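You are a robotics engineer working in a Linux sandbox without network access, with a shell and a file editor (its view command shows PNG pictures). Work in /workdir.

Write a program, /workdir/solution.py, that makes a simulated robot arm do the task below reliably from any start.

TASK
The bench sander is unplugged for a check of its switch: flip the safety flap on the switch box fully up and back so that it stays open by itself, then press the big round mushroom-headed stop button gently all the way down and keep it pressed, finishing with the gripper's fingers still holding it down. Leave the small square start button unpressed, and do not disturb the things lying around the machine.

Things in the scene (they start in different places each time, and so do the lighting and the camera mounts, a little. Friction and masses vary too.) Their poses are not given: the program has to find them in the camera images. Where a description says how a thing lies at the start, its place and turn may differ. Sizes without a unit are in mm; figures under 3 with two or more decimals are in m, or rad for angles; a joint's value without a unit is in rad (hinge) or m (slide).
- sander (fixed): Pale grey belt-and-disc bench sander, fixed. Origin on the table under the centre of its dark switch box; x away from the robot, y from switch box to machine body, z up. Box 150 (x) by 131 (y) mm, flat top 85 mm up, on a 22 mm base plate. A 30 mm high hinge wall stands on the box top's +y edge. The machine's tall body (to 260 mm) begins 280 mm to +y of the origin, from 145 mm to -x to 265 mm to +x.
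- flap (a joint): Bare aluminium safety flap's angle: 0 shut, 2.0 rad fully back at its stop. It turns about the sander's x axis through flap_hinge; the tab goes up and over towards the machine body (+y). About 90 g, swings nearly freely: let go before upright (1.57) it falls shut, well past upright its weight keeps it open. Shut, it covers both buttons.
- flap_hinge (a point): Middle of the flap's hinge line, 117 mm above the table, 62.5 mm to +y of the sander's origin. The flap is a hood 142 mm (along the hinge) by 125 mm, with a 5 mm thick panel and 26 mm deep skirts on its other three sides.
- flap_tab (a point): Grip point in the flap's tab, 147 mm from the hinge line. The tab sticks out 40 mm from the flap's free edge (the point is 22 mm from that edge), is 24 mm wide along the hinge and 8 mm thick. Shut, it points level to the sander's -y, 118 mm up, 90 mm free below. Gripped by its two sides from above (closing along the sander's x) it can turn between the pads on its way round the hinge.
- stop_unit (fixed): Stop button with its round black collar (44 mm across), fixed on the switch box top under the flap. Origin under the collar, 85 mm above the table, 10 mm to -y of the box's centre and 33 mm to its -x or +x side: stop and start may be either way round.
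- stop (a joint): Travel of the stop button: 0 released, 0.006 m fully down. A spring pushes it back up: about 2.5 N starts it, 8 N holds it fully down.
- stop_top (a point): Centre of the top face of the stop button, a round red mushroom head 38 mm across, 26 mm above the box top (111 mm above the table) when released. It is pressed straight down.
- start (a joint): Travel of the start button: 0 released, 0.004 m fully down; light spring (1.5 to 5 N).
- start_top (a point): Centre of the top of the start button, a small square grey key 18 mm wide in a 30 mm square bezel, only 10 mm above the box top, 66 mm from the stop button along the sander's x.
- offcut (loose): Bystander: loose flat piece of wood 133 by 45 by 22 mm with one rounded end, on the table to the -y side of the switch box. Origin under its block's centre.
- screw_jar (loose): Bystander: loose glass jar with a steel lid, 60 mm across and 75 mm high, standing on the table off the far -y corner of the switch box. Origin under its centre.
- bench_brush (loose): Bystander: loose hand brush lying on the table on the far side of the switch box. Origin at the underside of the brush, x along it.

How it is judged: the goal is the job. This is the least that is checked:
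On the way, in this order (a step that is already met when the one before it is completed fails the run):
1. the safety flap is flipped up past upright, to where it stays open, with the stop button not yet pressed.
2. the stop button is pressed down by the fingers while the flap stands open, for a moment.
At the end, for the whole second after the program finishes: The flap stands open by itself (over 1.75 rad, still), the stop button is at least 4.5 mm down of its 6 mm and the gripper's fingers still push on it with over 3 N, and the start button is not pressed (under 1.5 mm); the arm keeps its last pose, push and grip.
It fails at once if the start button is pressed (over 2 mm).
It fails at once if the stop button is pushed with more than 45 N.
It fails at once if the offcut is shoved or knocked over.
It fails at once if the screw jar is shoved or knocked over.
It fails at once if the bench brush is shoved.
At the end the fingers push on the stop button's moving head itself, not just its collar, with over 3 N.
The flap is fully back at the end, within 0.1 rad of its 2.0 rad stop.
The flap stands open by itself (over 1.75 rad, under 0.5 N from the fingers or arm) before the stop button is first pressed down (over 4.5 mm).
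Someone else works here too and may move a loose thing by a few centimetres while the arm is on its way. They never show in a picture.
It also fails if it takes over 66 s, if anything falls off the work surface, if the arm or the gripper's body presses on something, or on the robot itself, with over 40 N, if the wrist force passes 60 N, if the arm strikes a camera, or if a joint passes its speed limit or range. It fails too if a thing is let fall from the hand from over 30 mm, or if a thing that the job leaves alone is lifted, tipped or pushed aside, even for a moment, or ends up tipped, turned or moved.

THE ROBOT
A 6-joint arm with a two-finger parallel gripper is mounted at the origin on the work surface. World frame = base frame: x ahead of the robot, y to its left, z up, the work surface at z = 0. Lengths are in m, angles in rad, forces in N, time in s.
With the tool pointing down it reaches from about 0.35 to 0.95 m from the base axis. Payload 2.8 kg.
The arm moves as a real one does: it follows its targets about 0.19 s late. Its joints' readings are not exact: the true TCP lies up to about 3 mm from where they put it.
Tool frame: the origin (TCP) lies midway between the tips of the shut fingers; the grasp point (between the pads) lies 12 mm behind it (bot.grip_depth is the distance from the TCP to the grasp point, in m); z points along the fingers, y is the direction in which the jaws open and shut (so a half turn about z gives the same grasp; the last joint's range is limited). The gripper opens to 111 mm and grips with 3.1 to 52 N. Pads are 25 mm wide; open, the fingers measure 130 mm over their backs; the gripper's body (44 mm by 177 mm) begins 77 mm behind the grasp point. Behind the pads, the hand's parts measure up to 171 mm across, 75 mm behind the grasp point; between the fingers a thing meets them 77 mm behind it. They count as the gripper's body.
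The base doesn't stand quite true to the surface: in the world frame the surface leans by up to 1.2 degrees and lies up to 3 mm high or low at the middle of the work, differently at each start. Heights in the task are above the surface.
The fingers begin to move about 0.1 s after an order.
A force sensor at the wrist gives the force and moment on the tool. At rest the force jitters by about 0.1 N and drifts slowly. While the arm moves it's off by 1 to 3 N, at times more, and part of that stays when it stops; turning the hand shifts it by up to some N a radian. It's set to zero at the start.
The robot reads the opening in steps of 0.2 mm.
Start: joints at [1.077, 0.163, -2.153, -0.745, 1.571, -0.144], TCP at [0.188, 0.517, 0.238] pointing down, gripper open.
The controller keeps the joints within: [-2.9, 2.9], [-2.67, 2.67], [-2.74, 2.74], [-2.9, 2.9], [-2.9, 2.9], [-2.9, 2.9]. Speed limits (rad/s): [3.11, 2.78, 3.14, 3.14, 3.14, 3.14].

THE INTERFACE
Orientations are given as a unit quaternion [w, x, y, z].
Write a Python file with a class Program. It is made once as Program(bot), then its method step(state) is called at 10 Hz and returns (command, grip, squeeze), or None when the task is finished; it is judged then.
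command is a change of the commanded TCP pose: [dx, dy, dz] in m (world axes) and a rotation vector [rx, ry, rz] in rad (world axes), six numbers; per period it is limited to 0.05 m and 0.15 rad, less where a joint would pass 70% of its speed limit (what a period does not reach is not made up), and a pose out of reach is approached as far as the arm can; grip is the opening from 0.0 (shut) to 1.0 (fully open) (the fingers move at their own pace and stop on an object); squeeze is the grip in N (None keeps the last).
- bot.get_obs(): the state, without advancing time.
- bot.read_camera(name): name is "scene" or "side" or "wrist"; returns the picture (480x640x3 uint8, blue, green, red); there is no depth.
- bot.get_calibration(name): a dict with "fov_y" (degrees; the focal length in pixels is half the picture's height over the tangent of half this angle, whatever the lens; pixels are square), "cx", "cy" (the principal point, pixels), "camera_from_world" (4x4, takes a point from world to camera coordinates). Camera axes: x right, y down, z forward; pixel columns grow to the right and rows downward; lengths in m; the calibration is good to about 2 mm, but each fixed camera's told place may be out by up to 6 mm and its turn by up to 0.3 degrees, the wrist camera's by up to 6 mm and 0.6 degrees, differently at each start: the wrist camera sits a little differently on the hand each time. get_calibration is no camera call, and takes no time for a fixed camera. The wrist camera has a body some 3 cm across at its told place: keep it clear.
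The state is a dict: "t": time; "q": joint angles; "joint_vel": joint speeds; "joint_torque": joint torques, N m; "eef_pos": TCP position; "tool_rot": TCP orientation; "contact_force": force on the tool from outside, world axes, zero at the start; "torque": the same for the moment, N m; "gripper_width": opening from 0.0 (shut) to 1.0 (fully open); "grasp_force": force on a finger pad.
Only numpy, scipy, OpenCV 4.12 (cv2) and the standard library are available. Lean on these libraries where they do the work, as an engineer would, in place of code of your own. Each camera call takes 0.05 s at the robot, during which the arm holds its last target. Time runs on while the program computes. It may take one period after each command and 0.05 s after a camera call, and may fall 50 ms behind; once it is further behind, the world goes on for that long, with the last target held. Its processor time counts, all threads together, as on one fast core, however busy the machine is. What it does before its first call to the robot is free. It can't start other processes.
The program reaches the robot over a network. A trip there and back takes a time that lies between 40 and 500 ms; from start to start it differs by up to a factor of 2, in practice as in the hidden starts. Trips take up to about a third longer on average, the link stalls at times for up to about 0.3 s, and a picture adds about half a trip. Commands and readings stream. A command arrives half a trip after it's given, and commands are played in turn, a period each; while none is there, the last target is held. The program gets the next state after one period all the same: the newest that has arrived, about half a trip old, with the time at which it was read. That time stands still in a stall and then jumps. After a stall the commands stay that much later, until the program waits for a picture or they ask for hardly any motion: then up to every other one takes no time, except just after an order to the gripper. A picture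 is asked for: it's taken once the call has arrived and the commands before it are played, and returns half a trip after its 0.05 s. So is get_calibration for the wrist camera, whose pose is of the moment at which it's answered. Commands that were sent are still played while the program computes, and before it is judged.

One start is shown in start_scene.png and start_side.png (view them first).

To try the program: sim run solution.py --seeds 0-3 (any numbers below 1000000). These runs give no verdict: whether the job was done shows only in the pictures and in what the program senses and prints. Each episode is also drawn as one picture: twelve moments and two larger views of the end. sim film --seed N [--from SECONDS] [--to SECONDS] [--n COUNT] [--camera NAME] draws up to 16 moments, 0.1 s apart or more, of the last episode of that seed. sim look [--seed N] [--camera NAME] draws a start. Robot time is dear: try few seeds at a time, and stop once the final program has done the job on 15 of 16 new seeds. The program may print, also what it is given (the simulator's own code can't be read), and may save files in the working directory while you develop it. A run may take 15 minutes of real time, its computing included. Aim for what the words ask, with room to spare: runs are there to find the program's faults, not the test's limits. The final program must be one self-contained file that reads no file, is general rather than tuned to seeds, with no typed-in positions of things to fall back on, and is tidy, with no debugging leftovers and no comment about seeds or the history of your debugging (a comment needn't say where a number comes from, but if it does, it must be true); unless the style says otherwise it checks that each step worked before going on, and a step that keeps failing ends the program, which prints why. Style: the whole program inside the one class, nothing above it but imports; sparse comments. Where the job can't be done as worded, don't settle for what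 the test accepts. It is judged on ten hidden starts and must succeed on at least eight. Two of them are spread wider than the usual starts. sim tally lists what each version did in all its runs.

View /workdir/start_scene.png

View /workdir/start_side.png

```bash
cd /workdir; ls -la; sim --help; sim run --help; sim look --help; nproc
```

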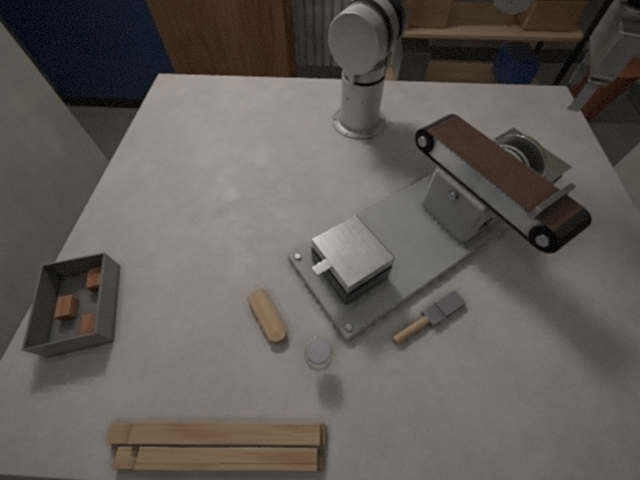

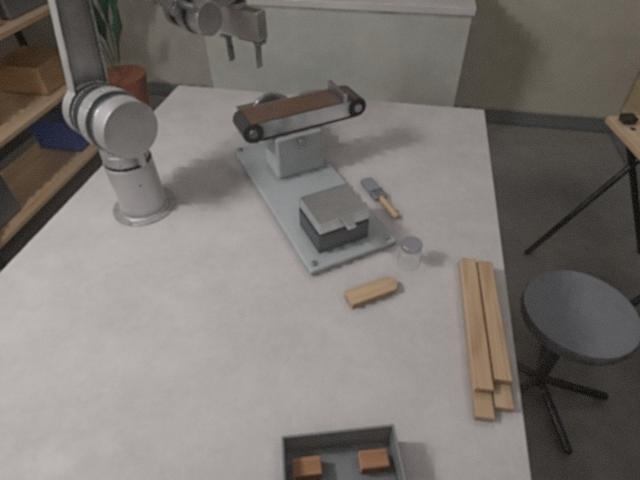

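```text
total 756
drwxr-xr-x  3 agent agent   4096 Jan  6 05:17 .
drwxr-xr-x 23 root  root    4096 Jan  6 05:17 ..
drwxr-xr-x  2 agent agent   4096 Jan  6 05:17 pics
-rw-r--r--  1 agent agent 381239 Jan  1  1970 start_scene.png
-rw-r--r--  1 agent agent 376296 Jan  1  1970 start_side.png
usage: sim [-h] {run,look,film,tally} ...

positional arguments:
  {run,look,film,tally}

options:
  -h, --help            show this help message and exit
usage: sim run [-h] [--seeds SEEDS] [--film] program

positional arguments:
  program

options:
  -h, --help     show this help message and exit
  --seeds SEEDS
  --film
usage: sim look [-h] [--seed SEED] [--camera CAMERA]

options:
  -h, --help       show this help message and exit
  --seed SEED
  --camera CAMERA
4
```

```bash
cd /workdir; for s in 0 1 2 3 4 5; do sim look --seed $s; done; sim look --seed 0 --camera wrist; ls -la pics; python3 -c "import cv2,scipy;print(cv2.__version__,scipy.__version__)"; pip list 2>/dev/null
```

```text
picture: /workdir/pics/look_1.png
picture: /workdir/pics/look_2.png
picture: /workdir/pics/look_3.png
picture: /workdir/pics/look_4.png
picture: /workdir/pics/look_5.png
picture: /workdir/pics/look_6.png
picture: /workdir/pics/look_7.png
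total 2548
drwxr-xr-x 2 agent agent   4096 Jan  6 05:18 .
drwxr-xr-x 3 agent agent   4096 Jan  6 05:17 ..
-rw-r--r-- 1 agent agent 377191 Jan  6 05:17 look_1.png
-rw-r--r-- 1 agent agent 376731 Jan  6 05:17 look_2.png
-rw-r--r-- 1 agent agent 381941 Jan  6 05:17 look_3.png
-rw-r--r-- 1 agent agent 362432 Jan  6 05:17 look_4.png
-rw-r--r-- 1 agent agent 379455 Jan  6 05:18 look_5.png
-rw-r--r-- 1 agent agent 382364 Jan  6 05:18 look_6.png
-rw-r--r-- 1 agent agent 327401 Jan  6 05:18 look_7.png
4.12.0 1.16.1
```

```bash
cd /workdir; python3 -c "
import cv2,numpy as np
I=[cv2.imread(f'pics/look_{i}.png') for i in range(1,7)]
cv2.imwrite('m.png',np.vstack([np.hstack(I[:3]),np.hstack(I[3:])]))"
```

View /workdir/m.png

View /workdir/pics/look_7.png

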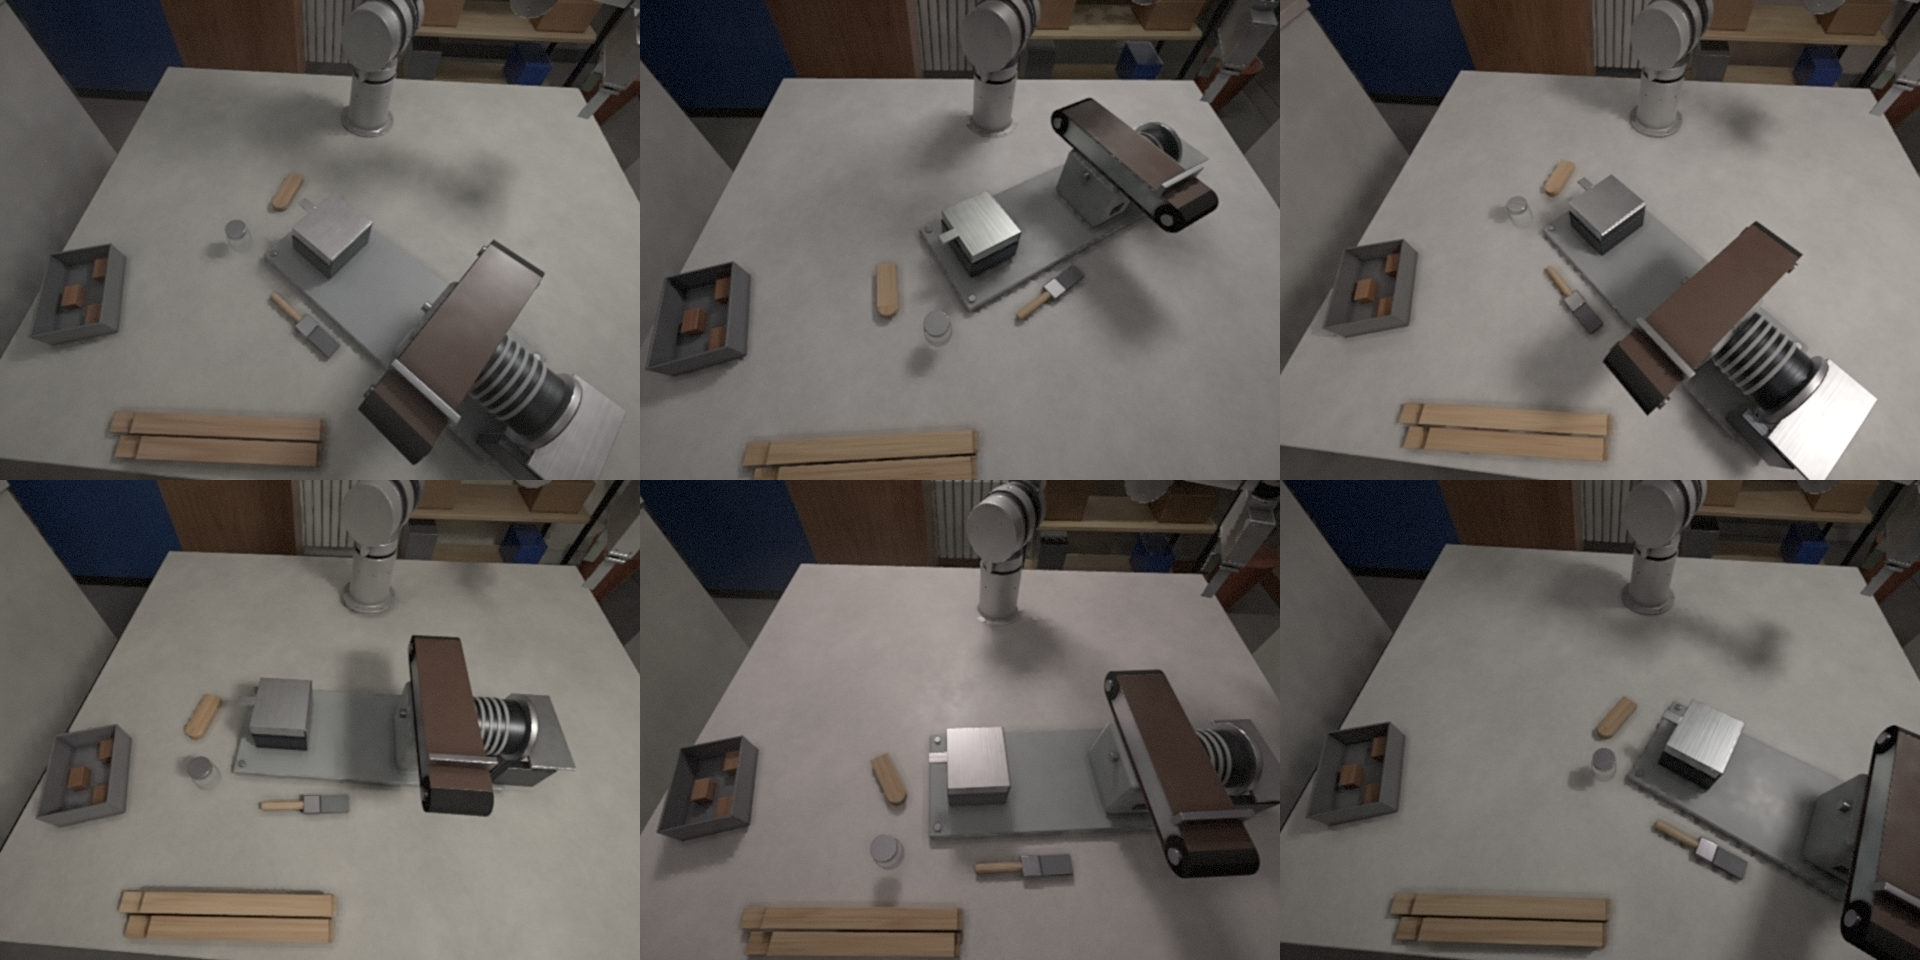

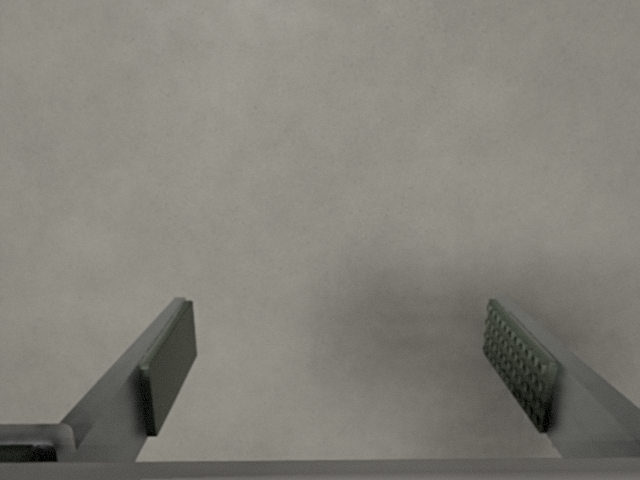

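```bash
cd /workdir; mkdir -p d; cat > probe.py <<'E'
import numpy as np, cv2, pickle, glob
from scipy.spatial.transform import Rotation as R
class Program:
    def __init__(s,bot):
        s.bot=bot; s.n=len(glob.glob('/workdir/d/p*.pkl')); s.g=s.run(); s.rec=[]
    def step(s,st):
        s.st=st
        return next(s.g,None)
    def snap(s,n):
        im=s.bot.read_camera(n); c=s.bot.get_calibration(n); o=s.bot.get_obs()
        s.rec.append((n,im,c,o)); 
    def move(s,p,r,v=.03):
        while True:
            d=np.array(p)-s.p; w=(r*s.r.inv()).as_rotvec()
            k=max(np.linalg.norm(d)/v,np.linalg.norm(w)/.1,1)
            s.p=s.p+d/k; s.r=R.from_rotvec(w/k)*s.r
            yield np.r_[d/k,w/k],1.0,None
            if k==1: break
        for i in range(8): yield np.zeros(6),1.0,None
    def run(s):
        s.p=np.array(s.st['eef_pos']); s.r=R.from_quat(s.st['tool_rot'],scalar_first=True)
        np.set_printoptions(precision=4,suppress=True)
        print(s.st, s.r.as_matrix())
        for n in ('scene','side','wrist'): s.snap(n); print(s.rec[-1][2], s.rec[-1][3]['t'])
        r0=s.r
        yield from s.move(s.p+[0,0,.17],r0)
        yield from s.move([.45,.3,.42],r0)
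        yield from s.move([.55,-.05,.42],r0)
        for n in ('scene','side','wrist'): s.snap(n)
        print(s.st)
        pickle.dump(s.rec,open(f'/workdir/d/p{s.n}.pkl','wb'))
E
time sim run probe.py --seeds 0
```

```text
seed 0: ran (8.13 s)
  peaks (forces smoothed over 0.04 s; joint_speed as a share of its limit): {'wrist_N': 1.55, 'joint_speed': 0.29}
  printed:
    {'t': 0.0, 'q': array([ 1.0766,  0.1631, -2.1538, -0.7445,  1.5708, -0.1445]), 'joint_vel': array([ 0.0016, -0.0009, -0.0036, -0.0014, -0.0029, -0.0002]), 'joint_torque': array([ -0.0606, -30.5907,  22.2198,  -4.3581,  -0.0015,   0.0016]), 'eef_pos': array([0.1883, 0.5163, 0.2379]), 'tool_rot': array([ 0.0003,  0.8193,  0.5733, -0.0007]), 'contact_force': array([0., 0., 0.]), 'torque': array([-0.0001, -0.0012,  0.0007]), 'grasp_force': 0.0, 'gripper_width': 0.9998377793799567} [[ 0.3427  0.9395 -0.0007]
     [ 0.9395 -0.3427 -0.0014]
     [-0.0015 -0.0002 -1.    ]]
    {'fov_y': 73.67290989970512, 'cx': 321.76486525417374, 'cy': 241.4301384733066, 'camera_from_world': array([[-0.082 ,  0.9965,  0.0169,  0.1554],
           [ 0.8525,  0.0789, -0.5167, -0.4208],
           [-0.5162, -0.028 , -0.856 ,  1.1321],
           [ 0.    ,  0.    ,  0.    ,  1.    ]])} 0.1333
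    {'fov_y': 56.0253273939434, 'cx': 319.2657321402918, 'cy': 233.10069954437944, 'camera_from_world': array([[ 0.9745,  0.2241,  0.0089, -0.5313],
           [ 0.1548, -0.6432, -0.7499, -0.0952],
           [-0.1623,  0.7321, -0.6615,  1.384 ],
           [ 0.    ,  0.    ,  0.    ,  1.    ]])} 0.375
    {'fov_y': 55.41540589698352, 'cx': 319.82994904030056, 'cy': 240.4646666565888, 'camera_from_world': array([[ 0.9396, -0.3422, -0.0008,  0.0052],
           [-0.3294, -0.9052,  0.2686,  0.4963],
           [-0.0927, -0.2521, -0.9632,  0.5543],
           [ 0.    ,  0.    ,  0.    ,  1.    ]])} 0.65
    {'t': 6.1417, 'q': array([-0.2331, -0.0441, -1.7876, -0.1734,  1.5708, -1.4547]), 'joint_vel': array([-0.0066,  0.0068,  0.0011, -0.0078, -0.0017, -0.0023]), 'joint_torque': array([-15.1193,   7.5744,  32.157 ,  -8.4561,  -0.2463,  -0.712 ]), 'eef_pos': array([ 0.5499, -0.0492,  0.4212]), 'tool_rot': array([0.0003, 0.8192, 0.5735, 0.0002]), 'contact_force': array([-0.2828,  0.3948, -0.0598]), 'torque': array([-0.008 ,  0.0198, -0.0095]), 'grasp_force': 0.0, 'gripper_width': 0.9998377793799567}
seed 0 drawn, picture: /workdir/pics/film_1_0.png
1 run

real	0m7.416s
user	0m0.029s
sys	0m0.008s
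```

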